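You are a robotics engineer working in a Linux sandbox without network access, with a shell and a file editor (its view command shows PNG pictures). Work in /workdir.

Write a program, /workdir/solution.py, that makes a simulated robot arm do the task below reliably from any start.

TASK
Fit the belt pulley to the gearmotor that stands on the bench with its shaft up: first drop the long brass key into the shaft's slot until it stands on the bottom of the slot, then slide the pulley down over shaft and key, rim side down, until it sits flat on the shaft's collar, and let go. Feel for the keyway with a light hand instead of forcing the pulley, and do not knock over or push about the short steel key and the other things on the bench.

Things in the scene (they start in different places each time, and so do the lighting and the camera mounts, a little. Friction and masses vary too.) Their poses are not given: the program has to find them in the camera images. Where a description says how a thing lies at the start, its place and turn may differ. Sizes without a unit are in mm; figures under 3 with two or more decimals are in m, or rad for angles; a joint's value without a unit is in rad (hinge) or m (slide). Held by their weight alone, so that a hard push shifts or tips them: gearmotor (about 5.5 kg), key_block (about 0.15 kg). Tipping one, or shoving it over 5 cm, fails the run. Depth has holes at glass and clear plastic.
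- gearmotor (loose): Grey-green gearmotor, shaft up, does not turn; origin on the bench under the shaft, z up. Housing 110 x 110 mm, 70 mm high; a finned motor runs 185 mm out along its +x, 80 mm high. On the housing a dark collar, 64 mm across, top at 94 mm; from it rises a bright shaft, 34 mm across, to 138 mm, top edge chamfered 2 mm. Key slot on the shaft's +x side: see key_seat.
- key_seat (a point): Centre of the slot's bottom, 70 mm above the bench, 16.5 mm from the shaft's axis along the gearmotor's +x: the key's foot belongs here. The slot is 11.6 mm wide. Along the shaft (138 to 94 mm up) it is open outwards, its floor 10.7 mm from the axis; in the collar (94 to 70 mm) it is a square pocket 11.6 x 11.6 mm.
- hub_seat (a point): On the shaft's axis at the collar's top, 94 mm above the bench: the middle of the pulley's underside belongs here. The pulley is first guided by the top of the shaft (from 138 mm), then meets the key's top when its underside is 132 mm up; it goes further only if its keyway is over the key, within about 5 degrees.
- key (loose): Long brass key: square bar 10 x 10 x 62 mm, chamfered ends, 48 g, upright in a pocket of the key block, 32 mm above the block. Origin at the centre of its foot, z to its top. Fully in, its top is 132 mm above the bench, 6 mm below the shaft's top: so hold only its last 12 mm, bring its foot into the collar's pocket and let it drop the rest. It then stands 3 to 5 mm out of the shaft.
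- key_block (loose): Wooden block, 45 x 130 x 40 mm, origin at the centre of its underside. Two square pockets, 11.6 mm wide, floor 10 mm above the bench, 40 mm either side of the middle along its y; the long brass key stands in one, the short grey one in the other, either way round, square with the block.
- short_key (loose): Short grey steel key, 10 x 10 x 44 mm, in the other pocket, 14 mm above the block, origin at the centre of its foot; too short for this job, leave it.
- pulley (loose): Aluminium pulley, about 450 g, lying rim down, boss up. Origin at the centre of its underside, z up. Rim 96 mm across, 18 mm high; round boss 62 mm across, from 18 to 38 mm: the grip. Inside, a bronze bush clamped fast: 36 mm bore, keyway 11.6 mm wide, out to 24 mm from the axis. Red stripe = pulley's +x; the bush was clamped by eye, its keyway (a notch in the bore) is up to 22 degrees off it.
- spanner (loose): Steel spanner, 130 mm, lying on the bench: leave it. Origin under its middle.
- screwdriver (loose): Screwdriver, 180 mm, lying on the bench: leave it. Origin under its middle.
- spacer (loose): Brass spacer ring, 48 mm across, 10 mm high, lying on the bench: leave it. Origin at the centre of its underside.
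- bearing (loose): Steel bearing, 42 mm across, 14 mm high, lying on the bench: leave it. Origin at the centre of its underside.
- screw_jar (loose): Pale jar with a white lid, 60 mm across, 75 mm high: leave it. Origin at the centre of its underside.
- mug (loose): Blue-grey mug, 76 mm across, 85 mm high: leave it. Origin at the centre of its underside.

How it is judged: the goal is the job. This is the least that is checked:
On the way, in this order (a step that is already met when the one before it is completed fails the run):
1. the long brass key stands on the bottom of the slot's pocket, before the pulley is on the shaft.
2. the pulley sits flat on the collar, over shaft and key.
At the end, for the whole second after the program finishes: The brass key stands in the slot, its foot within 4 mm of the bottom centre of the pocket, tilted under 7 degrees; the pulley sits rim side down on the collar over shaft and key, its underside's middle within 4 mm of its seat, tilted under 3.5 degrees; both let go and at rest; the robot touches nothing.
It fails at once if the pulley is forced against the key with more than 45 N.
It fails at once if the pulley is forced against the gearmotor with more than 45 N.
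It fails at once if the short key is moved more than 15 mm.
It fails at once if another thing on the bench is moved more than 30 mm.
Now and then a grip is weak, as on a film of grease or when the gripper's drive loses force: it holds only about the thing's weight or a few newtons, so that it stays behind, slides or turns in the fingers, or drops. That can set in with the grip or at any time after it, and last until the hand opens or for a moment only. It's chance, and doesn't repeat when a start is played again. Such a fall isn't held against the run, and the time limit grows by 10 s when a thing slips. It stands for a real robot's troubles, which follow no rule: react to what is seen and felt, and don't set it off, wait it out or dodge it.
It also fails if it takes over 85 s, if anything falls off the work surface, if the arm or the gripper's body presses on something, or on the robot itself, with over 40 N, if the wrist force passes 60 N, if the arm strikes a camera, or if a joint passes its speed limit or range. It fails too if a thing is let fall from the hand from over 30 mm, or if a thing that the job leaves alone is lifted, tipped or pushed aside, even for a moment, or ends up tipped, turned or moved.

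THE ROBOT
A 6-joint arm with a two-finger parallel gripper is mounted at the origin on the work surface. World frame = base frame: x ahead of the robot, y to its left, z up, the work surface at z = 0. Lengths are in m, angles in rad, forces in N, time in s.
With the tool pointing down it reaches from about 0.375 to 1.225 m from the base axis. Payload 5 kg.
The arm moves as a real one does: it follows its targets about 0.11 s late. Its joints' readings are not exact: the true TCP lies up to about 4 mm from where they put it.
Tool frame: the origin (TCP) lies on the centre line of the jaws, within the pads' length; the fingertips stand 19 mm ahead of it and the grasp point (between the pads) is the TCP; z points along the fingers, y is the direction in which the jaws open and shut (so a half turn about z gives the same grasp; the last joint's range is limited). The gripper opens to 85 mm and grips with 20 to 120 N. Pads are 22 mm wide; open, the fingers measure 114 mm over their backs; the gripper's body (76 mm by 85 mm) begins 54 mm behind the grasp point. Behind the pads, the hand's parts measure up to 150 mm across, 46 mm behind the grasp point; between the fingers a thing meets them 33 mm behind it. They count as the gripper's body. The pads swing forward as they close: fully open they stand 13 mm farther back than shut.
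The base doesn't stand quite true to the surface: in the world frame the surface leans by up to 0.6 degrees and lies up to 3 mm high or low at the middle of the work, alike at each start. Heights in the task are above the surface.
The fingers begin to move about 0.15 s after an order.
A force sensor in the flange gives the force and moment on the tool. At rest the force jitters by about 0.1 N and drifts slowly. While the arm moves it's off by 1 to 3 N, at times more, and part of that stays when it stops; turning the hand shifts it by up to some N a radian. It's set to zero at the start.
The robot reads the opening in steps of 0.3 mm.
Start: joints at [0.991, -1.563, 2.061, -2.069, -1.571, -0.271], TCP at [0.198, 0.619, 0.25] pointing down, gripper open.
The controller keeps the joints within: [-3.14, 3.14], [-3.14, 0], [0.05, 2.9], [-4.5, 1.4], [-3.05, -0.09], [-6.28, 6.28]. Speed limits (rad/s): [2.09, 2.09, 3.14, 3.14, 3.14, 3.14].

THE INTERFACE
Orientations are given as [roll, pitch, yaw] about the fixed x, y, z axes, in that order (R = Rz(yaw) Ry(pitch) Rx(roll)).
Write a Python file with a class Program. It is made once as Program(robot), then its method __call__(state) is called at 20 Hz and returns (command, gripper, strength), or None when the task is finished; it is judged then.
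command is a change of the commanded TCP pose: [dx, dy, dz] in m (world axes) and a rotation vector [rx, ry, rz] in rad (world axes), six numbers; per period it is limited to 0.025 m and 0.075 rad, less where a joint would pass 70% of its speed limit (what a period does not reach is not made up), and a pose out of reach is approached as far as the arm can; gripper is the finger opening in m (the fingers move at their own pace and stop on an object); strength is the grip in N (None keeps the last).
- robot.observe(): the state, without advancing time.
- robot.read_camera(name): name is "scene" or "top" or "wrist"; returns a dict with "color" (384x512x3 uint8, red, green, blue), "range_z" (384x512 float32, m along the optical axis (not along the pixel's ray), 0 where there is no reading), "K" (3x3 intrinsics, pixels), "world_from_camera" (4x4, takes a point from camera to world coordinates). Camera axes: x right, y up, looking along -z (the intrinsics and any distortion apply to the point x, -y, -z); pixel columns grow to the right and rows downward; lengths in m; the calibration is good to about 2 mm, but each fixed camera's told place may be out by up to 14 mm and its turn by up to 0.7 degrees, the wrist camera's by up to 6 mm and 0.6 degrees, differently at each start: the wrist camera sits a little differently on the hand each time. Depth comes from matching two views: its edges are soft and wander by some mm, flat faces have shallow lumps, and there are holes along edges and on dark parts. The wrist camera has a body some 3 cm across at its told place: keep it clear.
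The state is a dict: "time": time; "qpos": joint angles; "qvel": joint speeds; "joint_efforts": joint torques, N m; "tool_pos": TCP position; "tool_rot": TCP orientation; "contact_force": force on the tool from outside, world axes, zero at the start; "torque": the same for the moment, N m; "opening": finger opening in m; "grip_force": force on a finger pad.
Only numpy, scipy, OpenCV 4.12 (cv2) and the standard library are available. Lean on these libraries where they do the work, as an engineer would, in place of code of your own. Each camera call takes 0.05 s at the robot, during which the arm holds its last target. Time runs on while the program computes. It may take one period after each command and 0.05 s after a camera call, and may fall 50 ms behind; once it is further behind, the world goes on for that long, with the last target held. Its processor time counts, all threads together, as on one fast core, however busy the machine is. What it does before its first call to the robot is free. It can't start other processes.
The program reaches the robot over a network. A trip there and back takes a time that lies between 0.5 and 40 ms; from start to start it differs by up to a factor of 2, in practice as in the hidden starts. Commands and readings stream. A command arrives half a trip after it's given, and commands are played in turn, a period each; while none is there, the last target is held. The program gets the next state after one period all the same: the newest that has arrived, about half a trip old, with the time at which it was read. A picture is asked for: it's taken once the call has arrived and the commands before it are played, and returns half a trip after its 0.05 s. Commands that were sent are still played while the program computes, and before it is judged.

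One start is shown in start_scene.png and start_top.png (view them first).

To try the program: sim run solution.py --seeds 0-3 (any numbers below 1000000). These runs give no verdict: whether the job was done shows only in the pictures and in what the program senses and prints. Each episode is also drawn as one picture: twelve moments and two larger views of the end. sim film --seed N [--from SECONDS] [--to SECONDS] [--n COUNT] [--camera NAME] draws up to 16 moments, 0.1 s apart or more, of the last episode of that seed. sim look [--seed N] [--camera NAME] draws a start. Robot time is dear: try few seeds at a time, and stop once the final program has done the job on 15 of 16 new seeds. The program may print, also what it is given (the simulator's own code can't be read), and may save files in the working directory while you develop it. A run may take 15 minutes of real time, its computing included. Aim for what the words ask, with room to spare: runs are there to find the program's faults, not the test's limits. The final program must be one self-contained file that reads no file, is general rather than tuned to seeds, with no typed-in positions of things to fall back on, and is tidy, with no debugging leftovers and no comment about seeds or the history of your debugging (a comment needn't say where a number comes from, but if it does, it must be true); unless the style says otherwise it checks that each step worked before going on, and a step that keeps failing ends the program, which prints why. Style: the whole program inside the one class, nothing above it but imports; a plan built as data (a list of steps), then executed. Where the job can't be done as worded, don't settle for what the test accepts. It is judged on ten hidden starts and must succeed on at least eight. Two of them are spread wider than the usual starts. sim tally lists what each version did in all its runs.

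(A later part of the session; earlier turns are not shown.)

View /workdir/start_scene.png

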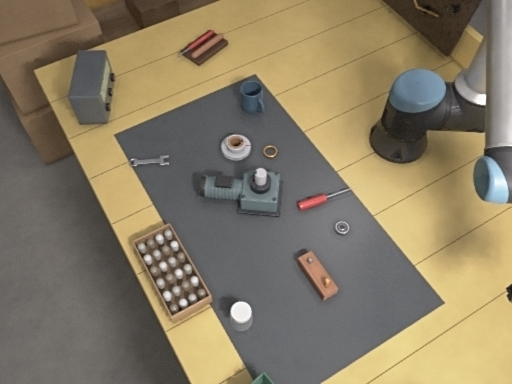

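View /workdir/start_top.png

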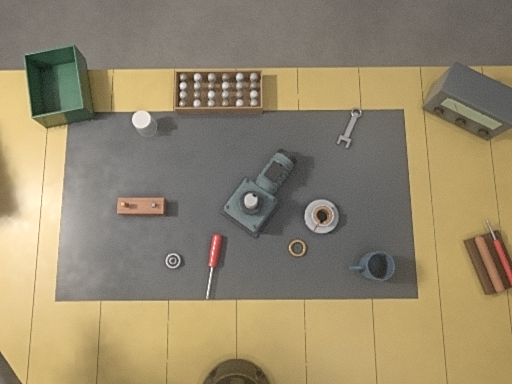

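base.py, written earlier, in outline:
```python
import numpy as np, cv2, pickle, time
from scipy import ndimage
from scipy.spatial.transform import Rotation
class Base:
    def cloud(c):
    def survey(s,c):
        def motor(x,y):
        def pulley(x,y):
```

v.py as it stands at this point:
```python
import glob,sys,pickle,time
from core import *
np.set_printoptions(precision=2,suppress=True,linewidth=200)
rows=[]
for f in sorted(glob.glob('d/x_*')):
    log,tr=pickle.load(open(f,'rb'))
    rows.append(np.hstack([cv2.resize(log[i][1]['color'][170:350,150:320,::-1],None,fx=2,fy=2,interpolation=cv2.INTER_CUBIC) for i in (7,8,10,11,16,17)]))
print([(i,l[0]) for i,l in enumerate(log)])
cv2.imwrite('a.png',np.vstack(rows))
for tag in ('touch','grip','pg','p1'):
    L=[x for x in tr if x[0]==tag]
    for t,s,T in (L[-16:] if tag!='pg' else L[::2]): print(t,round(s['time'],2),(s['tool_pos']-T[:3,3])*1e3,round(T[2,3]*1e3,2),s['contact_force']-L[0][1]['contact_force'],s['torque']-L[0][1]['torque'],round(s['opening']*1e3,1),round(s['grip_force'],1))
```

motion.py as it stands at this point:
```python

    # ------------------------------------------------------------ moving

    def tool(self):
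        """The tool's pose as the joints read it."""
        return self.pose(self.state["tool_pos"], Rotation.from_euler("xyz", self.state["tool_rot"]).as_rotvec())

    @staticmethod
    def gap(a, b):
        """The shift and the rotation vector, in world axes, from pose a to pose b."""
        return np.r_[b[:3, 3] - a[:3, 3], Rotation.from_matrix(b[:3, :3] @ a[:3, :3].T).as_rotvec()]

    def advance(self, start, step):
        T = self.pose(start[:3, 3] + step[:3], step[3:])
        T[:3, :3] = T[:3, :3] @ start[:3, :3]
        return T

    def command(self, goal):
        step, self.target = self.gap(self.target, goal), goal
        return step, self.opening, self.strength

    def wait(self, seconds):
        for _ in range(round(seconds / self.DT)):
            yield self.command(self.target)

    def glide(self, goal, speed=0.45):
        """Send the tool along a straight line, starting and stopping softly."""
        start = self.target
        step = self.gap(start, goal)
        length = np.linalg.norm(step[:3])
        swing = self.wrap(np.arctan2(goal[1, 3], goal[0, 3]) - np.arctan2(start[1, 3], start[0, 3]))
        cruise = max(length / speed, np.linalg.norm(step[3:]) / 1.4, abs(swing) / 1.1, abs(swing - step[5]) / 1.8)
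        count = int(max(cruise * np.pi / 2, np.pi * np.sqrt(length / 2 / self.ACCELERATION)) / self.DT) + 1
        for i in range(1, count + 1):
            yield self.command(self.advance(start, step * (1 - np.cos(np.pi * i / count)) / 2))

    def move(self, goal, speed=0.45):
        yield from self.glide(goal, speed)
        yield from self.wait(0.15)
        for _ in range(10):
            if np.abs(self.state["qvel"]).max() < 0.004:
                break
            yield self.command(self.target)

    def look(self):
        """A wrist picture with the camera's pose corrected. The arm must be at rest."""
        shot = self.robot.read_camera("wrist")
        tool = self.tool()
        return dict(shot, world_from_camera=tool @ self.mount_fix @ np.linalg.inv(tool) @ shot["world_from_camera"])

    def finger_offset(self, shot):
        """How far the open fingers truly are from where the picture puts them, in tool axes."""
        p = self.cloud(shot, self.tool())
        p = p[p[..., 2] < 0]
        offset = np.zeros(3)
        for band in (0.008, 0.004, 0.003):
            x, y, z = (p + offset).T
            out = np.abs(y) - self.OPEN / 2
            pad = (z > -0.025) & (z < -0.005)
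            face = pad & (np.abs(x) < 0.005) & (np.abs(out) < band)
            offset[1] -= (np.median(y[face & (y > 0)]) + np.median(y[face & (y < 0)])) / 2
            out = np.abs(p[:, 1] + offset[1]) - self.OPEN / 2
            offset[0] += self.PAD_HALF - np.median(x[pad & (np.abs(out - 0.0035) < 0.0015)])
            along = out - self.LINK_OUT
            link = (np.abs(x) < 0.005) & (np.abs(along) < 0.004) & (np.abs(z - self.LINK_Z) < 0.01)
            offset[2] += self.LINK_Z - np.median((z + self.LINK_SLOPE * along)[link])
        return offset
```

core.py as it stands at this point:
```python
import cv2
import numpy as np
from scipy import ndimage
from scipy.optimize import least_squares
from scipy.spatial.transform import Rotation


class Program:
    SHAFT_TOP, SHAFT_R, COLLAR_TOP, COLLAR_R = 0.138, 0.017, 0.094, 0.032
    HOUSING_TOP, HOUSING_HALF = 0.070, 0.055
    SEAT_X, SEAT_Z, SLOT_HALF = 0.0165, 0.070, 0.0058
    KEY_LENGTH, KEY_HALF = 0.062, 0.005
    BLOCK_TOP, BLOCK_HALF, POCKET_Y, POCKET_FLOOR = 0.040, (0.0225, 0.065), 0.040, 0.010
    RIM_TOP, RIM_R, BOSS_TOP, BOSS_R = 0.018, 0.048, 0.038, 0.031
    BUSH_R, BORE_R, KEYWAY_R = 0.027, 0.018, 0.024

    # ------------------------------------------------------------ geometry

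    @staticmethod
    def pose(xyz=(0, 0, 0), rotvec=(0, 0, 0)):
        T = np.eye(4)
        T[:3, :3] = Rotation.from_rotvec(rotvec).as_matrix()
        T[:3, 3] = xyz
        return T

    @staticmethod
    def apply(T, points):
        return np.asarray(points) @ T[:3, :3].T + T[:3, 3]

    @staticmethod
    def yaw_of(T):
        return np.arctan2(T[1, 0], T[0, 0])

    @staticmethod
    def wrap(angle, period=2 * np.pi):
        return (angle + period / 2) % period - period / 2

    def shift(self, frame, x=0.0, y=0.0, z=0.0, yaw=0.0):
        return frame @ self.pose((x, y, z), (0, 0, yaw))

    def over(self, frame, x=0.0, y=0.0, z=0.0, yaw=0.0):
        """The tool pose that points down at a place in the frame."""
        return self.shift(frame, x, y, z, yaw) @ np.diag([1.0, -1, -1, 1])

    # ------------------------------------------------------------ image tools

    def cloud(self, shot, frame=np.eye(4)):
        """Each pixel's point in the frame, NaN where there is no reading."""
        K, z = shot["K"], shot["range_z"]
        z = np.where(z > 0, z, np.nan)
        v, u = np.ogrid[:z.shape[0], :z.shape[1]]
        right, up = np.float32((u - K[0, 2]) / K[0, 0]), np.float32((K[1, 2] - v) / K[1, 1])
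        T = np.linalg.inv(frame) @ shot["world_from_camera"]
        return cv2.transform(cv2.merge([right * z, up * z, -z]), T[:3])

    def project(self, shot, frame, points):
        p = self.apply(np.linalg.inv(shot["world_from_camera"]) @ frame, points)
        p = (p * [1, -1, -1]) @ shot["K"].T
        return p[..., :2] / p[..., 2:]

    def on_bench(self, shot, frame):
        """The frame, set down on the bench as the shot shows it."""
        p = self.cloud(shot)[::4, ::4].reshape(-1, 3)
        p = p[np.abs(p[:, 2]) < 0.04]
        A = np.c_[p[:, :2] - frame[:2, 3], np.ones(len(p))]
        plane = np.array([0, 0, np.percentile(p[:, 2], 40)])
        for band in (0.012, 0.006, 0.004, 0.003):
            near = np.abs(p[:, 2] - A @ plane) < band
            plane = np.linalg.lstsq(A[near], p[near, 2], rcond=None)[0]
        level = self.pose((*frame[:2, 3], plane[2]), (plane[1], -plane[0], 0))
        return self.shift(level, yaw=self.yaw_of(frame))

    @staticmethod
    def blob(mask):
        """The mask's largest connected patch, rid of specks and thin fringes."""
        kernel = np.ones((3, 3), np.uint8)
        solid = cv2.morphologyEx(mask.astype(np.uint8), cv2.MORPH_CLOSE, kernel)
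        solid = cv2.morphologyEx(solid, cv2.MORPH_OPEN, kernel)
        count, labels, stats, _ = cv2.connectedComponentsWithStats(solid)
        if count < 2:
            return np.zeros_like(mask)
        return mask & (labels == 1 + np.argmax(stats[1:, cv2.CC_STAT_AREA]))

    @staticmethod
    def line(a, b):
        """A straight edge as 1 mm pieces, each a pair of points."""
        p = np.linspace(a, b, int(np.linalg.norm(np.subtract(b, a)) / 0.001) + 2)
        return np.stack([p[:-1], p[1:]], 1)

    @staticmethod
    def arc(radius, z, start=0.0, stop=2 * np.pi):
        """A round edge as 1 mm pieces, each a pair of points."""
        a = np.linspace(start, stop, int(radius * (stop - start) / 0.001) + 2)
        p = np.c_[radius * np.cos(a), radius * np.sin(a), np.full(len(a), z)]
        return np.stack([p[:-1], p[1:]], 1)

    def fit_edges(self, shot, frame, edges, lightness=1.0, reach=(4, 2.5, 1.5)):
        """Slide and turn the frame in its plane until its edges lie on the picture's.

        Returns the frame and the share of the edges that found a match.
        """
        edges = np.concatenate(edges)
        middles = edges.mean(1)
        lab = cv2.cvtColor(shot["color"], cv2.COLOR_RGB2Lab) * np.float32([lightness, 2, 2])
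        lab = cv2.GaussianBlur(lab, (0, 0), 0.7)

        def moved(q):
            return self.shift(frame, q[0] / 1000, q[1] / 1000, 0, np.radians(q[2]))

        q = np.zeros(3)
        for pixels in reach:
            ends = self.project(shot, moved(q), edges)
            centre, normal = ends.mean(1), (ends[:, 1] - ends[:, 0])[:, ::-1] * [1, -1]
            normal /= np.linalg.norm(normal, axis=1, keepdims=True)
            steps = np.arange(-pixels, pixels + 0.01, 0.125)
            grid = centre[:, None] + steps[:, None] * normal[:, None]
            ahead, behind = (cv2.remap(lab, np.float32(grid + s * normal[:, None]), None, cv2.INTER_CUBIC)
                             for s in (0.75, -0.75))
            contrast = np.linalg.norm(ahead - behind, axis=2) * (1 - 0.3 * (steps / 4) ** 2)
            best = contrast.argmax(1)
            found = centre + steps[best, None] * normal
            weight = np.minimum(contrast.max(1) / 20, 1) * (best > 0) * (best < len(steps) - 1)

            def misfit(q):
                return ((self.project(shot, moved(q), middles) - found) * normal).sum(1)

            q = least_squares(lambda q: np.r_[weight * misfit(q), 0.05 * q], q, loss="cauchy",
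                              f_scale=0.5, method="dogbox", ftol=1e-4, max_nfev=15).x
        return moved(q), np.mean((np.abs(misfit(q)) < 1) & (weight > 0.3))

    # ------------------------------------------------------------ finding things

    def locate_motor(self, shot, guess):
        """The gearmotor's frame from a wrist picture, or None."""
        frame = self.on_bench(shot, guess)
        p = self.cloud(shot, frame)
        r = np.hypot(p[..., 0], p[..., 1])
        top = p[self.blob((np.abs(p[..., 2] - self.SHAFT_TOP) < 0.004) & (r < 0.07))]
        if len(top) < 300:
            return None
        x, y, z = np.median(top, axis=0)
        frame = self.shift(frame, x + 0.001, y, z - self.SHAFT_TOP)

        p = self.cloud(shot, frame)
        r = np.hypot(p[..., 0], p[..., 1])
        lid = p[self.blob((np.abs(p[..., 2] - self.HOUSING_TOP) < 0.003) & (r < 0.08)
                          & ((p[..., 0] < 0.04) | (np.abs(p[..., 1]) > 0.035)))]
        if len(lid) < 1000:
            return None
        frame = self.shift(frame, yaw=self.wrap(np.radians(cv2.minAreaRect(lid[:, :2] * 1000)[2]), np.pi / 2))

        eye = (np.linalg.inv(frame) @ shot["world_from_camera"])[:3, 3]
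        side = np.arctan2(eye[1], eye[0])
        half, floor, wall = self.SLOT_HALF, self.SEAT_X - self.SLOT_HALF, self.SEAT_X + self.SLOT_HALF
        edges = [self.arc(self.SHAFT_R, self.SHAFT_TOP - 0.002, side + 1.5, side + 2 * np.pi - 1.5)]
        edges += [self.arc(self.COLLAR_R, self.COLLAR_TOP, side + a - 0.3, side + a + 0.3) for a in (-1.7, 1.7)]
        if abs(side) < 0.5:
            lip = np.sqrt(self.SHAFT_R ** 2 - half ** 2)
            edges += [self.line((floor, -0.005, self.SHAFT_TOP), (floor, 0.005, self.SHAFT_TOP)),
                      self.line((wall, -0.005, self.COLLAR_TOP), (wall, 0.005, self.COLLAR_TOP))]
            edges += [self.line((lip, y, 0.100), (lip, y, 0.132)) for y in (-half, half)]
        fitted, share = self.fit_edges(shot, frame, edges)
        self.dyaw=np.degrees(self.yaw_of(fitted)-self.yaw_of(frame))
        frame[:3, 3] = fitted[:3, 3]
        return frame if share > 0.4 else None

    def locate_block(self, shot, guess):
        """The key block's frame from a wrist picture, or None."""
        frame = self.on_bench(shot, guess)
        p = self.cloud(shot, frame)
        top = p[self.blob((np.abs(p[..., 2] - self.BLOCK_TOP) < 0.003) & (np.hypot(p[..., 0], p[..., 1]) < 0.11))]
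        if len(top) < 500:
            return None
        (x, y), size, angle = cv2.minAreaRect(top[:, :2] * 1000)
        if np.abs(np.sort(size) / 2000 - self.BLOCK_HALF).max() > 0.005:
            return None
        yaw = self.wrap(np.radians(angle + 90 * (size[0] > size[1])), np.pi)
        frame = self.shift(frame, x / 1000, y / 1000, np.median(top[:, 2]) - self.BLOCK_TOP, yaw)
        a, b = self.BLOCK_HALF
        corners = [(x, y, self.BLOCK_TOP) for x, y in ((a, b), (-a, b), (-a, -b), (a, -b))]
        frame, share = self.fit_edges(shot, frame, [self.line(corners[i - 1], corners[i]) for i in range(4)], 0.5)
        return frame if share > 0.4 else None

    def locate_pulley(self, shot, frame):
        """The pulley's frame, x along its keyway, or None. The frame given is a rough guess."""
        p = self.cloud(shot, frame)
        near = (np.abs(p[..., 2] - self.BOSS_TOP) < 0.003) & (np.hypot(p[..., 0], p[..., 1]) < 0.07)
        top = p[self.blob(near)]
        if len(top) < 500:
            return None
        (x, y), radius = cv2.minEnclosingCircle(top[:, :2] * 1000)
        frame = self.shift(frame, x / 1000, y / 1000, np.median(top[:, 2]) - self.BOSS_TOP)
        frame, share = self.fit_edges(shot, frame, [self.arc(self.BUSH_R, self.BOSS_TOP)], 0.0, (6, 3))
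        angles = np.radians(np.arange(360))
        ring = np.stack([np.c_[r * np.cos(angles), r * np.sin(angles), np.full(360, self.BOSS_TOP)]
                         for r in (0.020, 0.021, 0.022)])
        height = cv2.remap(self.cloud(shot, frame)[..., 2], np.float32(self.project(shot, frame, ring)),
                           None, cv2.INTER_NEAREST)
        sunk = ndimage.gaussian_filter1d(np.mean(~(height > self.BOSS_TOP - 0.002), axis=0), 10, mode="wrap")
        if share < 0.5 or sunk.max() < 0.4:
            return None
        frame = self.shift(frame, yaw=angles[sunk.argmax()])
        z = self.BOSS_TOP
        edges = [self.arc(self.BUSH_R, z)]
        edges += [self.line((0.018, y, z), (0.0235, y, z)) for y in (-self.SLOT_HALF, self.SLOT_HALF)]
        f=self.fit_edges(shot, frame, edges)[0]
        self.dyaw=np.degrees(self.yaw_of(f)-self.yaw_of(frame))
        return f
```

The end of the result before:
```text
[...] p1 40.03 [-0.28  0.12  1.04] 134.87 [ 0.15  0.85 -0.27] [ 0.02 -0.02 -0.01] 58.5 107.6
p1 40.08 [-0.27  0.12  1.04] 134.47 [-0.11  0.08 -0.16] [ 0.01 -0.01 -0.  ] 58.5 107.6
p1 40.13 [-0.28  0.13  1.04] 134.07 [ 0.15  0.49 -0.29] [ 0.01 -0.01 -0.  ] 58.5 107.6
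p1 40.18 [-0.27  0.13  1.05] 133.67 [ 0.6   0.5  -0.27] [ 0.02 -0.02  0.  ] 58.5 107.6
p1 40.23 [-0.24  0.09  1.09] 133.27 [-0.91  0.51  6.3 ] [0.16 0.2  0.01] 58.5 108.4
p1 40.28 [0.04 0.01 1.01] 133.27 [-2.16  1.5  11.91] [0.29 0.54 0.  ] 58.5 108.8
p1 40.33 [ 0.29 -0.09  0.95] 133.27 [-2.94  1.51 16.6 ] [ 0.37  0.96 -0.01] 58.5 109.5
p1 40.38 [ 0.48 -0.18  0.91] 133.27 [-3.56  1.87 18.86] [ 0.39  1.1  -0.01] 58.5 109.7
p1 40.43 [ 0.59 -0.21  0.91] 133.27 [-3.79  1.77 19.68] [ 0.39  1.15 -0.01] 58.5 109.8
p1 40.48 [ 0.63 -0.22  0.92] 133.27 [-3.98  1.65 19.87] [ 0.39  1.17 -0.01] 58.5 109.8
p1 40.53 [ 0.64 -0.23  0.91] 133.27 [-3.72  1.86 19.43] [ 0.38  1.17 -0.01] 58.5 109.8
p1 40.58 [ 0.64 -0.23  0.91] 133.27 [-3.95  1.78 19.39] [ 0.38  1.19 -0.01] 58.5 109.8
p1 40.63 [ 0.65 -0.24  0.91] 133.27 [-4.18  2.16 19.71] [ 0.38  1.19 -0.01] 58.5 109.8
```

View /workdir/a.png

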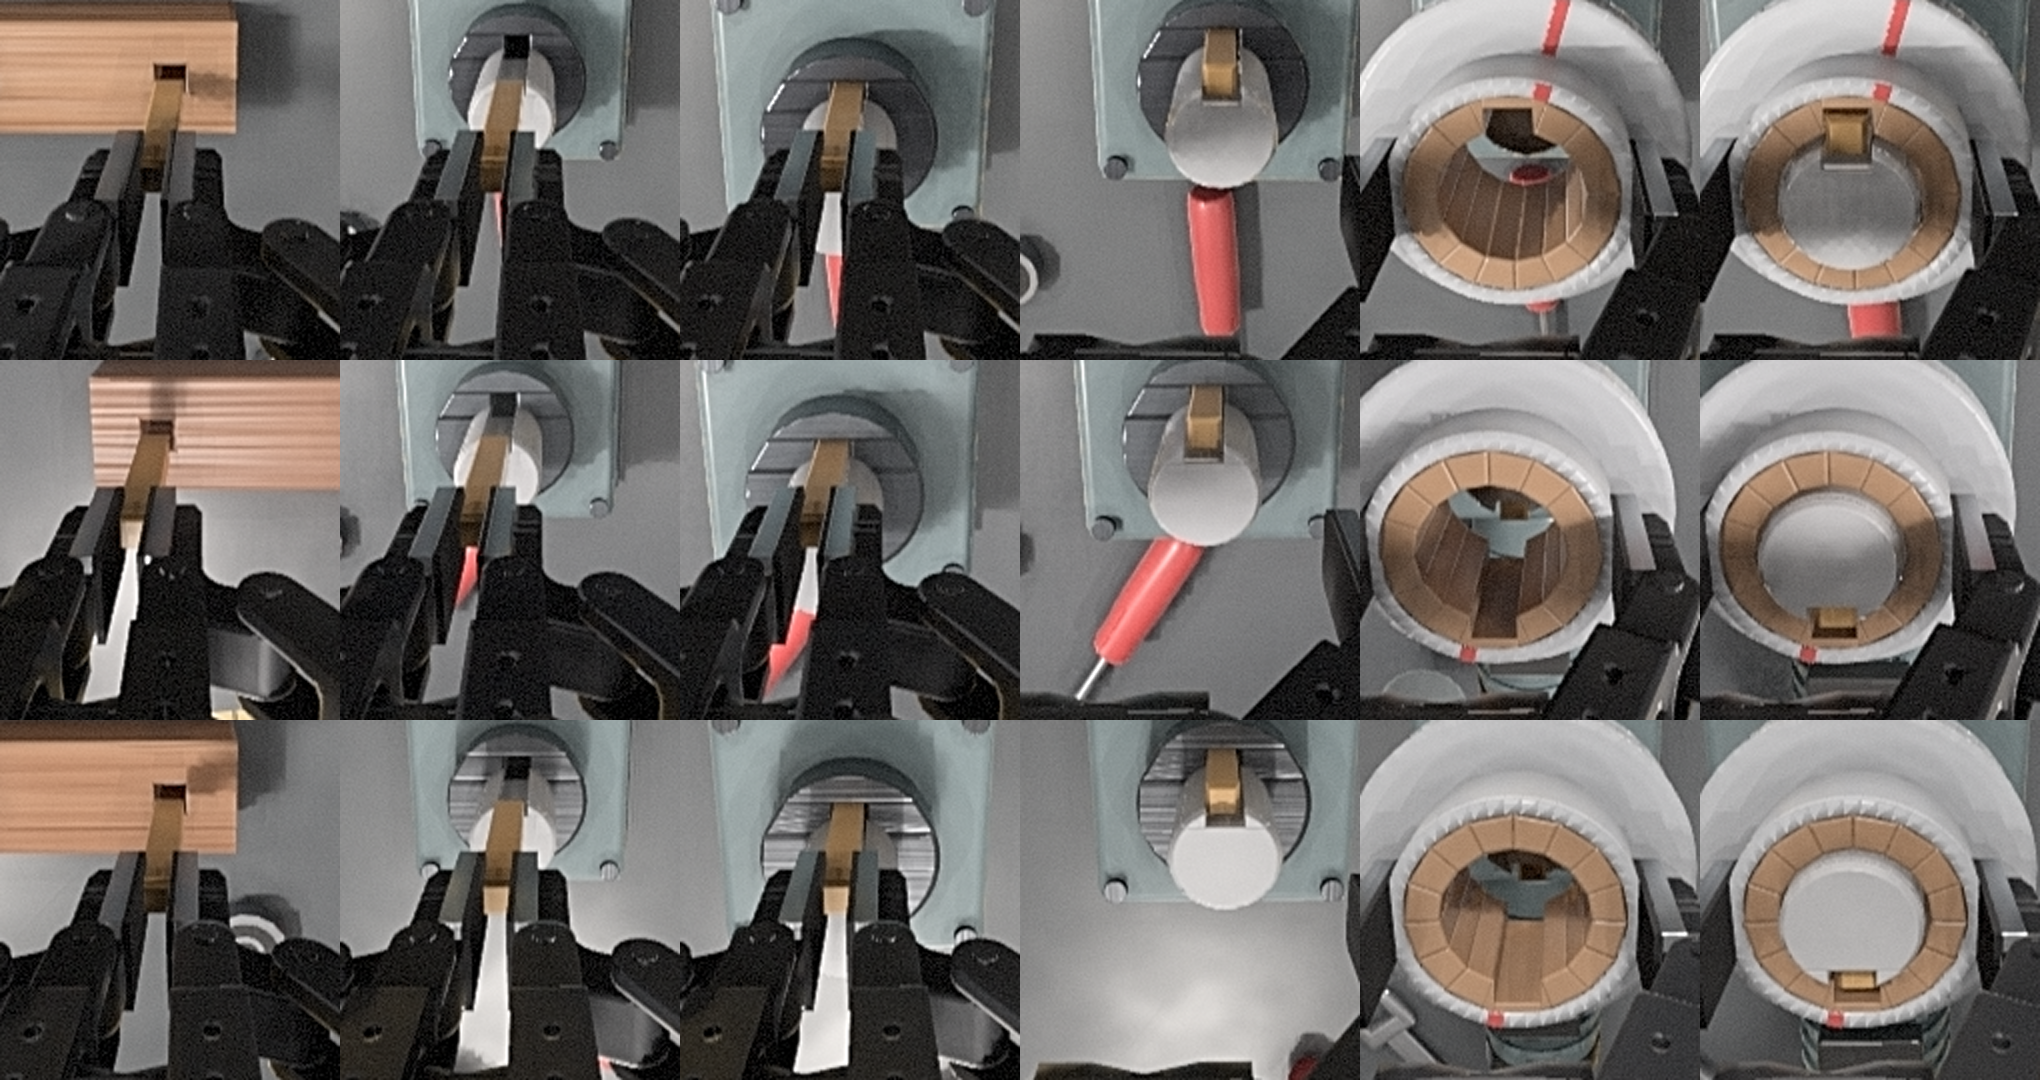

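```bash
cd /workdir; cat > solution.py <<'E'
import cv2
import numpy as np
from scipy import ndimage
from scipy.optimize import least_squares
from scipy.spatial.transform import Rotation


class Program:
    """Drops the brass key into the gearmotor's shaft and slides the pulley over both.

    The top camera gives rough places and the wrist camera exact ones. Each step of
    the plan is a generator of commands that raises RuntimeError if it did not work.
    Frames are 4x4 matrices; lengths are in m, angles in rad, forces in N.
    """

    # The parts.
    SHAFT_TOP, SHAFT_R, COLLAR_TOP, COLLAR_R = 0.138, 0.017, 0.094, 0.032
    HOUSING_TOP, HOUSING_HALF = 0.070, 0.055
    SEAT_X, SEAT_Z, SLOT_HALF = 0.0165, 0.070, 0.0058
    KEY_LENGTH, KEY_HALF = 0.062, 0.005
    KEY_TOP = SEAT_Z + KEY_LENGTH
    BLOCK_TOP, BLOCK_HALF, POCKET_Y, POCKET_FLOOR = 0.040, (0.0225, 0.065), 0.040, 0.010
    RIM_TOP, RIM_R, BOSS_TOP, BOSS_R = 0.018, 0.048, 0.038, 0.031
    BUSH_R, BORE_R = 0.027, 0.018

    # The hand. LINK_* describe the flat back of each open finger, which faces the camera.
    OPEN, TIP, PAD_HALF = 0.085, 0.019, 0.0108
    LINK_OUT, LINK_Z, LINK_SLOPE = 0.0185, -0.049, 0.37

    # The handling.
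    DT, SPEED, ACCELERATION = 0.05, 0.45, 1.2
    TRAVEL_Z, SEARCH_Z = 0.20, 0.28
    KEY_HOLD, KEY_OPENING, PULLEY_OPENING = 0.010, 0.024, 0.078
    TOUCH = 6.0
    TRIES = 4

    def __init__(self, robot):
        cv2.setNumThreads(1)
        self.robot = robot
        self.state = self.target = None
        self.opening, self.strength = self.OPEN, None
        self.mount_fix = np.eye(4)
        self.motor = self.block = None
        self.block_guesses = []
        self.key_place = self.pulley_place = None  # where to look for the part
        self.part = self.grip = None  # the part to pick up, and the tool's pose in its frame
        self.held_width = None

        # "redo": where to go on after a failure. "skip": where, if the part is found in its seat.
        self.plan = [
            dict(step=self.survey_bench, redo=self.survey_bench),
            dict(step=self.calibrate_camera, redo=self.calibrate_camera),
            dict(step=self.measure_motor, redo=self.calibrate_camera),
            dict(step=self.find_key, redo=self.find_key, skip=self.check_key),
            dict(step=self.pick_key, redo=self.find_key),
            dict(step=self.insert_key, redo=self.find_key),
            dict(step=self.check_key, redo=self.find_key),
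            dict(step=self.find_pulley, redo=self.find_pulley, skip=self.check_pulley),
            dict(step=self.pick_pulley, redo=self.find_pulley),
            dict(step=self.fit_pulley, redo=self.find_pulley),
            dict(step=self.check_pulley, redo=self.find_pulley),
        ]
        self.commands = self.execute()

    def __call__(self, state):
        self.state = state
        return next(self.commands, None)

    def execute(self):
        self.target = self.tool()
        steps = [entry["step"] for entry in self.plan]
        failures = [0] * len(steps)
        i = 0
        while i < len(steps):
            try:
                seated = yield from steps[i]()
                i = steps.index(self.plan[i]["skip"]) if seated else i + 1
            except RuntimeError as reason:
                failures[i] += 1
                print(f"{self.state['time']:.1f} s: {steps[i].__name__} failed: {reason}")
                if failures[i] == self.TRIES or self.held_width:
                    print(f"Giving up: {reason}")
                    return
                i = steps.index(self.plan[i]["redo"])
        print("Done: key and pulley are seated.")

    @staticmethod
    def require(condition, reason):
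        if not condition:
            raise RuntimeError(reason)

    # ------------------------------------------------------------ steps: getting ready

    def survey_bench(self):
        def motor(x, y):
            r = np.hypot(x, y)
            return np.select([r < self.SHAFT_R, r < self.COLLAR_R, np.maximum(abs(x), abs(y)) < self.HOUSING_HALF,
                              (x > 0) & (x < 0.185) & (abs(y) < 0.032)],
                             [self.SHAFT_TOP, self.COLLAR_TOP, self.HOUSING_TOP, 0.075])

        def pulley(x, y):
            r = np.hypot(x, y)
            return np.select([r < self.BORE_R, r < self.BOSS_R, r < self.RIM_R], [0.01, self.BOSS_TOP, self.RIM_TOP])

        def block(x, y):
            return self.BLOCK_TOP * ((abs(x) < self.BLOCK_HALF[0]) & (abs(y) < self.BLOCK_HALF[1]))

        yield from self.wait(self.DT)
        heights = self.height_map(self.robot.read_camera("top"))
        self.motor = self.match_shape(heights, motor, range(0, 360, 10))[0]
        self.pulley_place = self.match_shape(heights, pulley, [0])[0]
        self.block_guesses = self.match_shape(heights, block, range(-90, 90, 10))

    def calibrate_camera(self):
        """The camera's tilt makes the bench lean differently as the hand turns; the fingers show its shift."""
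        self.mount_fix = np.eye(4)
        views = []
        for yaw in (1.3, 0.0):
            yield from self.travel(self.over(self.motor, z=self.TRAVEL_Z, yaw=yaw))
            views.append((self.tool()[:3, :3], self.on_bench(self.look(), self.motor)[:3, 2]))

        def disagreement(tilt):
            first, second = (R @ Rotation.from_rotvec([*tilt, 0]).apply(R.T @ normal) for R, normal in views)
            return (first - second)[:2]

        self.mount_fix = self.pose(rotvec=[*least_squares(disagreement, [0, 0], method="lm").x, 0])
        offset = self.finger_offset(self.look())
        self.require(np.linalg.norm(offset) < 0.012, "the fingers are not where the wrist camera should see them")
        self.mount_fix[:3, 3] = offset

    def measure_motor(self):
        for _ in range(2):
            motor = self.locate_motor(self.look(), self.motor)
            self.require(motor is not None, "the gearmotor's shaft cannot be made out")
            self.motor = motor
            yield from self.move(self.over(motor, y=0.012, z=0.16))

    # ------------------------------------------------------------ steps: the key

    def find_key(self):
        self.grip = self.over(np.eye(4), z=self.KEY_LENGTH + self.TIP - self.KEY_HOLD)
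        self.part = None
        if self.key_place is None:
            yield from self.find_block()
        if self.distance(self.key_place, self.motor) < 0.04:
            yield from self.travel(self.over(self.motor, y=0.012, z=0.18))
            self.part = self.standing_key(self.look(), self.shift(self.motor, x=self.SEAT_X), self.KEY_TOP)
            if self.key_seated(self.part):
                return True
        elif self.distance(self.key_place, self.block) < 0.06:
            yield from self.find_key_in_block()
        if self.part is None:
            yield from self.find_fallen_key()

    def find_block(self):
        for guess in self.block_guesses:
            yield from self.travel(self.over(guess, x=-0.015, z=0.17))
            self.block = self.key_place = self.locate_block(self.look(), guess)
            if self.block is not None:
                return
        raise RuntimeError("the key block is nowhere to be seen")

    def find_key_in_block(self):
        yield from self.travel(self.over(self.block, x=-0.025, z=0.115))
        shot = self.look()
        block = self.locate_block(shot, self.block)
        if block is not None:
            self.block = block
        for y in (-self.POCKET_Y, self.POCKET_Y):
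            pocket = self.shift(self.block, y=y, z=self.POCKET_FLOOR)
            key = self.standing_key(shot, pocket, self.KEY_LENGTH)
            if key is not None:
                if self.within(pocket, key)[2, 3] < 0.003:
                    key = pocket
                turn = self.wrap(self.yaw_of(self.motor) - self.yaw_of(key)) / 2
                yaws = sorted(np.pi / 2 * np.array([0, 1, -1]), key=lambda yaw: abs(yaw - turn))
                self.choose_grip(shot, [(self.shift(key, yaw=yaw), self.grip) for yaw in yaws], self.KEY_OPENING)
                return

    def find_fallen_key(self):
        """A lying key is taken by one end with the hand aslant, so that it can be turned upright."""
        face = yield from self.search(self.lying_key, [self.key_place, self.block, self.motor], "brass key")
        shot = yield from self.look_closely(face, 0.0)
        face = self.lying_key(shot)
        self.require(face is not None, "the fallen key cannot be made out")
        options = []
        for slant in np.radians([45, 60]):
            corner = self.pose((-0.0035, 0, self.KEY_LENGTH - 0.0045), (0, slant, 0))
            grip = self.over(corner, x=self.PAD_HALF, z=self.TIP)
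            for yaw in (0, np.pi):
                foot = self.pose((self.KEY_LENGTH / 2, 0, -self.KEY_HALF), (0, -np.pi / 2, 0))
                options.append((self.shift(face, yaw=yaw) @ foot, grip))
        self.choose_grip(shot, options, self.KEY_OPENING)

    def pick_key(self):
        self.key_place = self.part
        yield from self.pick(self.KEY_OPENING, 2 * self.KEY_HALF, 60)

    def insert_key(self):
        seat = self.shift(self.motor, x=self.SEAT_X)
        above = self.SHAFT_TOP + 0.012
        try:
            yield from self.carry(self.shift(seat, z=above))
            grip = self.key_grip(self.look())
            deepest = self.SHAFT_TOP + 0.002 + self.KEY_HOLD - self.KEY_LENGTH
            stages = [(self.SHAFT_TOP - 0.004, 0.006), (self.COLLAR_TOP + 0.003, 0.025), (deepest, 0.006)]
            height = self.SHAFT_TOP
            for x, y in 0.0008 * np.array([(0, 0), (1, 0), (-1, 0), (0, 1), (0, -1), (2, 0), (-2, 0),
                                           (1, 1), (1, -1), (-1, 1), (-1, -1)]):
                line = self.shift(seat, x, y)
                yield from self.move(self.shift(line, z=height + 0.003) @ grip)
                height, _ = yield from self.lower(line, grip, stages)
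                if height < self.COLLAR_TOP - 0.003:
                    break
                yield from self.move(self.shift(line, z=height + 0.003) @ grip)
                grip = self.key_grip(self.look())
            else:
                raise RuntimeError("the key does not enter the pocket")
            yield from self.release()
        finally:
            self.key_place = self.tool() @ np.linalg.inv(self.grip)

    def check_key(self):
        yield from self.travel(self.over(self.motor, y=0.012, z=0.18))
        key = self.standing_key(self.look(), self.shift(self.motor, x=self.SEAT_X), self.KEY_TOP)
        self.require(self.key_seated(key), "the key does not stand on the bottom of the slot")

    def key_seated(self, key):
        return key is not None and abs(self.within(self.motor, key)[2, 3] - self.SEAT_Z) < 0.0025

    # ------------------------------------------------------------ steps: the pulley

    def find_pulley(self):
        wide = None

        def spot(shot):
            nonlocal wide
            wide = shot
            return self.spot_pulley(shot)

        pulley = yield from self.search(spot, [self.pulley_place, self.motor], "pulley, boss up,")
        if self.pulley_seated(pulley):
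            return True
        turn = self.wrap(self.yaw_of(self.motor) - self.yaw_of(pulley)) / 2
        shot = yield from self.look_closely(self.shift(pulley, z=self.BOSS_TOP), -turn)
        pulley = self.locate_pulley(shot, pulley)
        self.require(pulley is not None, "the pulley's keyway cannot be made out")
        grips = [self.over(np.eye(4), z=self.BOSS_TOP, yaw=turn + np.radians(extra))
                 for extra in (0, 30, -30, 60, -60, 85, -85)]
        self.choose_grip(wide, [(pulley, grip) for grip in grips], self.PULLEY_OPENING)

    def pick_pulley(self):
        self.pulley_place = self.part
        yield from self.pick(self.PULLEY_OPENING, 2 * self.BOSS_R, 80)

    def fit_pulley(self):
        """Lower the pulley by feel: where it stops short, ease off, turn or shift a little and try again."""
        stages = [(self.KEY_TOP - 0.004, 0.006), (self.COLLAR_TOP + 0.003, 0.010), (self.COLLAR_TOP - 0.003, 0.004)]
        turns = [np.radians(sign * angle) for angle in range(4, 28, 4) for sign in (1, -1)]
        shifts = [0.0015 * np.array([np.cos(a), np.sin(a)]) for a in 2.4 * np.arange(len(turns))]
        offset, yaw, height = np.zeros(2), 0.0, self.SHAFT_TOP
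        try:
            yield from self.carry(self.shift(self.motor, z=self.SHAFT_TOP + 0.015))
            for _ in range(len(turns)):
                self.grip = self.pulley_grip(self.look())
                line = self.shift(self.motor, *offset, yaw=yaw)
                yield from self.move(self.shift(line, z=height + 0.002) @ self.grip)
                height, force = yield from self.lower(line, self.grip, stages)
                if height < self.COLLAR_TOP + 0.002:
                    break
                if np.linalg.norm(force[:2]) > 0.5 * abs(force[2]):
                    offset = offset + 0.0006 * force[:2] / np.linalg.norm(force[:2])
                elif height > self.KEY_TOP + 0.002:
                    offset = shifts.pop(0)
                if abs(height - self.KEY_TOP) <= 0.002:
                    yaw = turns.pop(0)
                yield from self.move(self.shift(line, z=height + 0.002) @ self.grip)
            else:
                raise RuntimeError("the pulley does not slide down over shaft and key")
            yield from self.release()
        finally:
            self.pulley_place = self.tool()

    def check_pulley(self):
        yield from self.move(self.raised(self.target, 0.18))
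        shot = self.look()
        pulley = self.locate_pulley(shot, self.shift(self.motor, z=self.COLLAR_TOP))
        self.require(self.pulley_seated(pulley), "the pulley does not sit flat on the collar")
        key = self.standing_key(shot, self.shift(self.motor, x=self.SEAT_X), self.KEY_TOP)
        self.require(self.key_seated(key), "the key is not seen in the keyway")

    def pulley_seated(self, pulley):
        if pulley is None:
            return False
        error = self.within(self.shift(self.motor, z=self.COLLAR_TOP), pulley)
        return np.linalg.norm(error[:3, 3]) < 0.003 and error[2, 2] > np.cos(np.radians(2.5))

    # ------------------------------------------------------------ handling

    def view_pose(self, place, z, yaw=0.0):
        return self.over(self.pose((*place[:2, 3], z), (0, 0, self.yaw_of(self.motor) + yaw)), x=-0.015)

    def search(self, detect, places, name):
        """Look down on the places, then around the first, until the detector finds its thing."""
        around = [self.pose(places[0][:3, 3] + (x, y, 0)) for x, y in ((0, 0.15), (0.1, 0), (0, -0.15), (-0.1, 0))]
        for place in places + around:
            view = self.view_pose(place, self.SEARCH_Z)
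            view[:2, 3] *= max(1, 0.41 / np.linalg.norm(view[:2, 3]))
            yield from self.travel(view)
            found = detect(self.look())
            if found is not None:
                return found
        raise RuntimeError(f"the {name} is nowhere to be seen")

    def look_closely(self, place, yaw):
        """A picture from as low over the place as the things around it allow."""
        lowest = 0.17 if self.distance(place, self.motor) < 0.12 else 0.11
        yield from self.travel(self.view_pose(place, max(lowest, place[2, 3] + 0.04), yaw))
        return self.look()

    def choose_grip(self, shot, options, opening):
        """Of the (part frame, grip) pairs, take the first with room for the hand, ample room if possible."""
        p = self.cloud(shot)[::2, ::2].reshape(-1, 3)
        p = p[self.apply(np.linalg.inv(shot["tool"]), p)[:, 2] > 0.03]
        p = p[np.linalg.norm(p[:, :2] - options[0][0][:2, 3], axis=1) < 0.2]
        p = p[p[:, 2] > self.motor[2, 3] + 0.007]
        for margin in (0.008, 0.002, -0.002):
            for part, grip in options:
                down = [np.linalg.inv(self.pose((0, 0, lift)) @ part @ grip) for lift in (0, 0.02, 0.05, 0.09)]
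                x, y, z = np.concatenate([self.apply(T, p) for T in down]).T
                knuckles, backs = min(opening / 2 + 0.045, 0.075), opening / 2 + 0.015
                wide = np.interp(z, [-0.046, -0.02, 0, self.TIP], [knuckles, backs, backs, backs - 0.007])
                thick = np.interp(z, [-0.054, -0.053, -0.02], [0.04, 0.02, self.PAD_HALF])
                hit = ((z < self.TIP) & (np.abs(x) < thick + margin) & (np.abs(y) < wide + margin)
                       & ((np.abs(y) > opening / 2) | (z < -0.033)))
                if opening > 0.05:
                    hit &= z < self.TIP - 0.005  # wide-open pads stand farther back
                if hit.sum() < 6:
                    self.part, self.grip = part, grip
                    return
        raise RuntimeError("there is no room for the hand around the part")

    def pick(self, opening, width, strength):
        grasp = self.part @ self.grip
        self.opening = opening
        yield from self.move(self.raised(grasp, max(self.target[2, 3], grasp[2, 3] + 0.025)))
        yield from self.move(self.pose((0, 0, 0.012)) @ grasp, 0.15)
        height, _ = yield from self.lower(self.pose(grasp[:3, 3]), self.pose(-grasp[:3, 3]) @ grasp, [(0.0, 0.015)])
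        self.require(height < 0.002, "the fingers met something on the way down")
        self.opening, self.strength = max(width - 0.016, 0.0), strength
        yield from self.wait(0.55)
        self.held_width = width
        yield from self.move(self.pose((0, 0, 0.02)) @ self.target, 0.06)

    def carry(self, place):
        """Lift the held part, turn it upright and bring it to the place."""
        goal = place @ self.grip
        yield from self.glide(self.raised(self.target, goal[2, 3]))
        part = self.target @ np.linalg.inv(self.grip)
        upright = Rotation.align_vectors([place[:3, 2]], [part[:3, 2]])[0]
        if upright.magnitude() > 0.1:
            yield from self.move(self.advance(self.target, np.r_[0, 0, 0, upright.as_rotvec()]))
        yield from self.move(goal)

    def lower(self, line, grip, stages):
        """Go down the line's z axis through (height, speed) stages, easing off at the first touch.

        Returns the height the part reached and the force met, both in the line's frame.
        """
        def height_of(tool):
            return self.within(line, tool @ np.linalg.inv(grip))[2, 3]

        readings = []
        for _ in range(3):
            readings.append(self.state["contact_force"])
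            yield self.command(self.target)
        heights = [height_of(self.target)]
        for end, speed in stages:
            if end < heights[-1]:
                heights += list(np.linspace(heights[-1], end, int((heights[-1] - end) / speed / self.DT) + 2)[1:])
        for z in heights[1:] + heights[-1:] * 4:
            yield self.command(self.shift(line, z=z) @ grip)
            force = line[:3, :3].T @ (self.state["contact_force"] - np.mean(readings, axis=0))
            height = height_of(self.tool())
            if np.linalg.norm(force) > self.TOUCH:
                yield self.command(self.shift(line, z=height + 0.0004) @ grip)
                yield from self.wait(0.2)
                break
        return height, force

    def release(self):
        self.held_width, self.opening = None, self.OPEN
        yield from self.wait(0.7)

    # ------------------------------------------------------------ moving

    def tool(self):
        """The tool's pose as the joints read it."""
        return self.pose(self.state["tool_pos"], Rotation.from_euler("xyz", self.state["tool_rot"]).as_rotvec())

    def command(self, goal):
        """One period's command. Whatever is held is watched here, all the time."""
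        if self.held_width and self.state["opening"] < 0.9 * self.held_width - 0.005:
            self.held_width, self.opening = None, self.OPEN
            raise RuntimeError("the part slipped out of the fingers")
        step, self.target = self.gap(self.target, goal), goal
        return step, self.opening, self.strength

    def wait(self, seconds):
        for _ in range(round(seconds / self.DT)):
            yield self.command(self.target)

    def glide(self, goal, speed=SPEED):
        """Send the tool along a straight line, starting and stopping softly."""
        start = self.target
        step = self.gap(start, goal)
        length = np.linalg.norm(step[:3])
        swing = self.wrap(np.arctan2(goal[1, 3], goal[0, 3]) - np.arctan2(start[1, 3], start[0, 3]))
        if abs(step[5]) > 2 and abs(self.state["qpos"][5] + swing - step[5]) > 4.7:
            step[3:] *= 1 - 2 * np.pi / np.linalg.norm(step[3:])  # the other way round spares the last joint
        cruise = max(length / speed, np.linalg.norm(step[3:]) / 1.4, abs(swing) / 1.1, abs(swing - step[5]) / 1.8)
        count = int(max(cruise * np.pi / 2, np.pi * np.sqrt(length / 2 / self.ACCELERATION)) / self.DT) + 1
        for i in range(1, count + 1):
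            yield self.command(self.advance(start, step * (1 - np.cos(np.pi * i / count)) / 2))

    def move(self, goal, speed=SPEED):
        """Glide to the goal and come to rest, making up for what the controller left out."""
        for _ in range(3):
            yield from self.glide(goal, speed)
            yield from self.wait(0.15)
            for _ in range(10):
                if np.abs(self.state["qvel"]).max() < 0.004:
                    break
                yield self.command(self.target)
            error = self.gap(self.tool(), goal)
            if np.linalg.norm(error[:3]) < 0.001 and np.linalg.norm(error[3:]) < 0.006:
                return
            self.target = self.tool()

    def travel(self, goal):
        """Move the empty hand: up, across above everything on the bench, and down."""
        level = max(self.target[2, 3], goal[2, 3])
        if self.distance(self.target, goal) > 0.07:
            level = max(level, self.TRAVEL_Z)
        if self.target[2, 3] < min(level, self.TRAVEL_Z) - 0.005:
            yield from self.glide(self.raised(self.target, min(level, self.TRAVEL_Z)))
        if goal[2, 3] < 0.16 and self.distance(self.target, goal) > 0.07:
            yield from self.glide(self.raised(goal, self.TRAVEL_Z))
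        yield from self.move(goal)

E
python3 - <<'E'
c=open('core.py').read(); m=open('motion.py').read()
c=c[c.index('    # ------------------------------------------------------------ geometry'):]
c=c[:c.index('    def locate_pulley')]
c=c.replace("        self.dyaw=np.degrees(self.yaw_of(fitted)-self.yaw_of(frame))\n","").replace("x + 0.001, y, z","x - 0.001, y, z")
geo=m[m.index('    @staticmethod\n    def gap'):m.index('    def command')]+'''    @staticmethod
    def within(frame, other):
        return np.linalg.inv(frame) @ other

    @staticmethod
    def distance(a, b):
        """How far apart two frames are along the bench."""
        return np.linalg.norm(a[:2, 3] - b[:2, 3])

    def raised(self, T, z):
        """The pose, lifted to at least this height."""
        return self.pose((0, 0, max(z - T[2, 3], 0))) @ T

'''
look=m[m.index('    def look'):].replace('''        return dict(shot, world_from_camera=tool @ self.mount_fix @ np.linalg.inv(tool) @ shot["world_from_camera"])''','''        camera = tool @ self.mount_fix @ self.within(tool, shot["world_from_camera"])
        return dict(shot, world_from_camera=camera, tool=tool)''')
h='    # ------------------------------------------------------------ image tools\n\n'
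c=c.replace(h,geo+h+look+'\n')
h='    # ------------------------------------------------------------ finding things\n\n'
c=c.replace(h,'''    def patches(self, shot, hues, lowest):
        """The world points of each patch in a range of hues (degrees) that lies this far above the bench."""
        hsv = cv2.cvtColor(cv2.GaussianBlur(shot["color"], (0, 0), 0.8), cv2.COLOR_RGB2HSV)
        p = self.cloud(shot)
        mask = cv2.inRange(hsv, (hues[0] // 2, 60, 25), (hues[1] // 2, 255, 255))
        mask *= self.cloud(shot, self.on_bench(shot, shot["tool"]))[..., 2] > lowest
        labels, _ = ndimage.label(mask)
        for label, box in enumerate(ndimage.find_objects(labels), 1):
            points = p[box][labels[box] == label]
            if len(points) > 80:
                yield points

    def height_map(self, shot):
        """Heights above the bench on a grid over the arm's reach: (grid, its corner, its pitch)."""
        corner, pitch, size = np.array([0.15, -0.75]), 0.004, (225, 375)
        bench = self.on_bench(shot, np.eye(4))
        p = self.cloud(shot, bench)[shot["range_z"] > 0]
        cell = np.round((p[:, :2] - corner) / pitch).astype(int)
        inside = ((cell >= 0) & (cell < size)).all(1)
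        grid = np.zeros(size, np.float32)
        np.maximum.at(grid, tuple(cell[inside].T), p[inside, 2])
        return cv2.morphologyEx(grid, cv2.MORPH_CLOSE, np.ones((3, 3))), corner, pitch

    def match_shape(self, heights, shape, degrees):
        """The three frames, best first, where a shape (height as a function of x, y) fits the height map."""
        grid, corner, pitch = heights
        x, y = np.mgrid[-50:51, -50:51] * pitch
        radius = int(np.hypot(x, y)[shape(x, y) > 0].max() / pitch) + 4
        x, y = np.mgrid[-radius:radius + 1, -radius:radius + 1] * pitch
        yaws, costs, frames = np.radians(degrees), [], []
        for c, s in zip(np.cos(yaws), np.sin(yaws)):
            template = np.float32(shape(c * x + s * y, c * y - s * x))
            mask = cv2.dilate(np.float32(template > 0), np.ones((9, 9)))
            template = cv2.GaussianBlur(template, (0, 0), 1.0)
            costs.append(cv2.matchTemplate(grid, template, cv2.TM_SQDIFF, mask=mask) / np.sum(template ** 2))
        costs = np.array(costs)
        for _ in range(3):
            k, i, j = np.unravel_index(costs.argmin(), costs.shape)
            frames.append(self.pose((*(corner + pitch * (np.array([i, j]) + radius)), 0), (0, 0, yaws[k])))
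            costs[:, max(i - 15, 0):i + 15, max(j - 15, 0):j + 15] = np.inf
        return frames

'''+h)
c+='''    def standing_key(self, shot, place, top):
        """The frame of a key that stands at the place with its top this high or a little higher, or None."""
        p = self.cloud(shot, place)
        p = p[(np.abs(p[..., 0]) < 0.009) & (np.abs(p[..., 1]) < 0.009)]
        p = p[(p[:, 2] > top - 0.004) & (p[:, 2] < top + 0.034)]
        middle = p[np.abs(p[:, :2]).max(1) < 0.0035]
        if len(middle) < 15:
            return None
        z = np.median(middle[:, 2])
        face = p[np.abs(p[:, 2] - z) < 0.0015]
        return self.shift(place, *face[:, :2].mean(0), z - self.KEY_LENGTH) if len(face) >= 15 else None

    def lying_key(self, shot):
        """A frame on the upper face of the brass key where it lies, x along it, or None."""
        for p in self.patches(shot, (32, 56), 0.005):
            along = np.linalg.eigh(np.cov(p.T))[1][:, 2]
            along *= np.copysign(1, along @ self.motor[:3, 0])
            turn = Rotation.from_euler("ZY", [np.arctan2(along[1], along[0]), -np.arcsin(along[2])])
            frame = self.pose(p.mean(0), turn.as_rotvec())
            p = self.apply(np.linalg.inv(frame), p)
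            low, high = np.percentile(p[:, :2], [2, 98], axis=0)
            if abs(along[2]) > 0.8 or np.any(np.abs(high - low - (0.058, 0.010)) > (0.008, 0.005)):
                continue
            frame = self.shift(frame, *(low + high) / 2, np.percentile(p[:, 2], 65))
            frame, share = self.fit_edges(shot, frame, self.rectangle(self.KEY_LENGTH / 2, self.KEY_HALF, 0.0))
            if share > 0.4:
                return frame
        return None

    def key_grip(self, shot):
        """The tool's pose in the held key's frame. The key may have slid or swung between the pads."""
        p = self.cloud(shot, shot["tool"] @ np.linalg.inv(self.grip))
        p = p[(np.abs(p[..., 1]) < 0.003) & (np.abs(p[..., 0]) < 0.025) & (np.abs(p[..., 2] - 0.043) < 0.031)]
        if len(p) < 40:
            return self.grip
        pivot = self.pose((0, 0, self.KEY_LENGTH - self.KEY_HOLD / 2))

        def slipped(q):
            return pivot @ self.pose((q[0] / 1000, 0, q[1] / 1000), (0, np.radians(q[2]), 0)) @ np.linalg.inv(pivot)

        def misfit(q):
            x, _, z = self.apply(np.linalg.inv(slipped(q)), p).T
            return np.r_[1000 * np.maximum(x - self.KEY_HALF, z - self.KEY_LENGTH), 0.1 * q]

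        q = least_squares(misfit, np.zeros(3), loss="soft_l1", f_scale=0.3, max_nfev=30).x
        return self.within(slipped(q), self.grip)

    def spot_pulley(self, shot):
        """The pulley's frame, found by its bronze bush anywhere in a wrist picture, or None."""
        for p in self.patches(shot, (12, 50), 0.025):
            (x, y), radius = cv2.minEnclosingCircle(p[:, :2] * 1000)
            if abs(radius / 1000 - self.BUSH_R) < 0.006:
                guess = self.pose((x / 1000, y / 1000, np.percentile(p[:, 2], 60) - self.BOSS_TOP))
                pulley = self.locate_pulley(shot, guess)
                if pulley is not None:
                    return pulley
        return None

    def locate_pulley(self, shot, frame):
        """The pulley's frame, x along its keyway, from a guess good to some mm; or None."""
        z = self.BOSS_TOP
        p = self.cloud(shot, frame)
        p = p[(np.abs(np.hypot(p[..., 0], p[..., 1]) - 0.0245) < 0.004) & (np.abs(p[..., 2] - z) < 0.016)]
        if len(p) < 100:
            return None
        A = np.c_[p[:, :2], np.ones(len(p))]
        a, b, c = least_squares(lambda q: 1000 * (A @ q + z - p[:, 2]), np.zeros(3), lambda q: 1000 * A,
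                                loss="cauchy", f_scale=0.7, x_scale="jac").x
        frame = frame @ self.pose((0, 0, z + c), np.arctan([b, -a, 0])) @ self.pose((0, 0, -z))
        frame, share = self.fit_edges(shot, frame, [self.arc(self.BUSH_R, z)], 0.0, (6, 3))

        angles = np.radians(np.arange(360))
        ring = [np.c_[r * np.cos(angles), r * np.sin(angles), np.full(360, z)] for r in (0.020, 0.021, 0.022)]
        height = cv2.remap(self.cloud(shot, frame)[..., 2], np.float32(self.project(shot, frame, ring)),
                           None, cv2.INTER_NEAREST)
        sunk = ndimage.gaussian_filter1d(np.mean(~(height > z - 0.002), axis=0), 10, mode="wrap")
        frame = self.shift(frame, yaw=angles[sunk.argmax()])
        walls = [self.line((self.BORE_R, y, z), (0.0235, y, z)) for y in (-self.SLOT_HALF, self.SLOT_HALF)]
        return self.fit_edges(shot, frame, [self.arc(self.BUSH_R, z)] + walls)[0] if share > 0.4 else None

    def pulley_grip(self, shot):
        """The tool's pose in the held pulley's frame."""
        pulley = self.locate_pulley(shot, shot["tool"] @ np.linalg.inv(self.grip))
        return self.grip if pulley is None else self.within(pulley, shot["tool"])
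'''
c=c.replace('''        a, b = self.BLOCK_HALF
        corners = [(x, y, self.BLOCK_TOP) for x, y in ((a, b), (-a, b), (-a, -b), (a, -b))]
        frame, share = self.fit_edges(shot, frame, [self.line(corners[i - 1], corners[i]) for i in range(4)], 0.5)
''','''        frame, share = self.fit_edges(shot, frame, self.rectangle(*self.BLOCK_HALF, self.BLOCK_TOP), 0.5)
''').replace('''    def fit_edges''','''    def rectangle(self, a, b, z):
        corners = [(a, b, z), (-a, b, z), (-a, -b, z), (a, -b, z)]
        return [self.line(corners[i - 1], corners[i]) for i in range(4)]

    def fit_edges''')
open('solution.py','a').write(c)
E
cat > v.py <<'E'
import glob,pickle,time
from solution import *
from base import Base
np.set_printoptions(precision=2,suppress=True,linewidth=200)
def sh(T): return None if T is None else np.r_[T[:3,3]*1e3,Rotation.from_matrix(T[:3,:3]).as_euler('xyz',degrees=True)]
class R:
    def read_camera(s,n): return s.d[n]
for f in sorted(glob.glob('d/s_*')):
    r=R();r.d=pickle.load(open(f,'rb'));s=Program(r);s.target=np.eye(4);t=time.time();list(s.survey_bench());t=time.time()-t;o=Base().survey(r.d['top'])[0]
    print([round(float(np.linalg.norm(T[:2,3]-o[n][:2]))*1e3) for n,T in (('motor',s.motor),('pulley',s.pulley_place),('block',s.block_guesses[0]))],round(t,2),end=' ')
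for f in sorted(glob.glob('d/x_*')):
    log,tr=pickle.load(open(f,'rb'));S=[dict(c,tool=T) for n,c,T in log];print()
    s.motor=s.locate_motor(S[2],s.over(S[2]['tool']));s.grip=s.over(np.eye(4),z=.071)
    for i in range(6,11): print('key in tool',sh(s.grip@np.linalg.inv(s.key_grip(S[i]))))
    for i in (2,11,18):
        k=s.standing_key(S[i],s.shift(s.motor,x=.0165),.132);print('key',k if k is None else sh(s.within(s.motor,k)))
    for i in (12,13,14,15): print('spot',sh(s.spot_pulley(S[i])))
    for i in (16,17,18): print('spot',sh(s.within(s.motor,s.spot_pulley(S[i]))))
    print([s.lying_key(x) for x in S])
E
python3 v.py
```

```text
[4, 0, 0] 0.32 [0, 0, 0] 0.31 [0, 0, 0] 0.31 [4, 0, 0] 0.36 [4, 0, 0] 0.34 [4, 0, 0] 0.3 [4, 0, 0] 0.32 [0, 6, 6] 0.3 [0, 0, 0] 0.32 [4, 0, 0] 0.38 [0, 4, 0] 0.32 [0, 0, 290] 0.33 [0, 0, 4] 0.33 [4, 4, 6] 0.32 [4, 4, 0] 0.32 [6, 0, 0] 0.32 [0, 4, 0] 0.32 [0, 4, 0] 0.32 [4, 0, 4] 0.32 [4, 0, 4] 0.32 [4, 0, 0] 0.31 [0, 0, 6] 0.32 [4, 0, 0] 0.31 [4, 0, 4] 0.32 
key in tool [ 21.41   0.     4.17   0.   -24.51   0.  ]
key in tool [ 0.11  0.    0.12  0.   -0.51  0.  ]
key in tool [ 0.11  0.    0.17  0.   -0.4   0.  ]
key in tool [ 0.26  0.   -0.1   0.   -0.59  0.  ]
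key in tool [ 0.88  0.   -0.62  0.   -1.38  0.  ]
key None
key [15.48  0.85 69.93 -0.    0.    0.  ]
key [18.07  0.92 70.05 -0.    0.    0.  ]
spot [ 574.05 -244.12    2.39    0.31    0.15  -26.33]
spot [ 574.11 -245.28    2.35    0.12    0.24  -28.3 ]
spot [ 574.16 -245.53    2.39    0.21    0.22  -27.91]
spot [ 574.99 -245.94    2.29    0.19    0.24  -27.7 ]
spot [ -0.22  -0.04 151.6   -0.06   0.21   0.72]
spot [ 0.55  0.09 93.97  0.05  0.13 -5.86]
spot [ -0.35   0.35  94.    -0.08   0.26 -12.5 ]
[None, None, None, None, None, None, None, None, None, None, None, None, None, None, None, None, None, None, None]

key in tool [ 21.     0.     3.95   0.   -22.67   0.  ]
key in tool [ 0.35  0.   -0.12  0.    0.2   0.  ]
key in tool [ 0.61  0.   -0.07  0.   -0.32  0.  ]
key in tool [ 0.95  0.   -0.14  0.   -0.63  0.  ]
key in tool [ 0.49  0.   -0.24  0.   -0.07  0.  ]
key None
key [15.95 -0.04 70.09  0.    0.   -0.  ]
key [20.06  0.22 70.46  0.    0.   -0.  ]
spot [ 435.14 -335.24    2.58   -0.4    -0.17  176.34]
spot [ 435.54 -336.11    2.58   -0.32    0.09  176.33]
spot [ 435.5  -336.4     2.51   -0.31    0.04  176.33]
spot [ 436.06 -336.81    2.41   -0.34   -0.02  176.02]
Traceback (most recent call last):
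  File "/workdir/v.py", line 18, in <module>
    for i in (16,17,18): print('spot',sh(s.within(s.motor,s.spot_pulley(S[i]))))
                                         ~~~~~~~~^^^^^^^^^^^^^^^^^^^^^^^^^^^^^
  File "/workdir/solution.py", line 491, in within
    return np.linalg.inv(frame) @ other
           ~~~~~~~~~~~~~~~~~~~~~^~~~~~~
ValueError: matmul: Input operand 1 does not have enough dimensions (has 0, gufunc core with signature (n?,k),(k,m?)->(n?,m?) requires 1)
```

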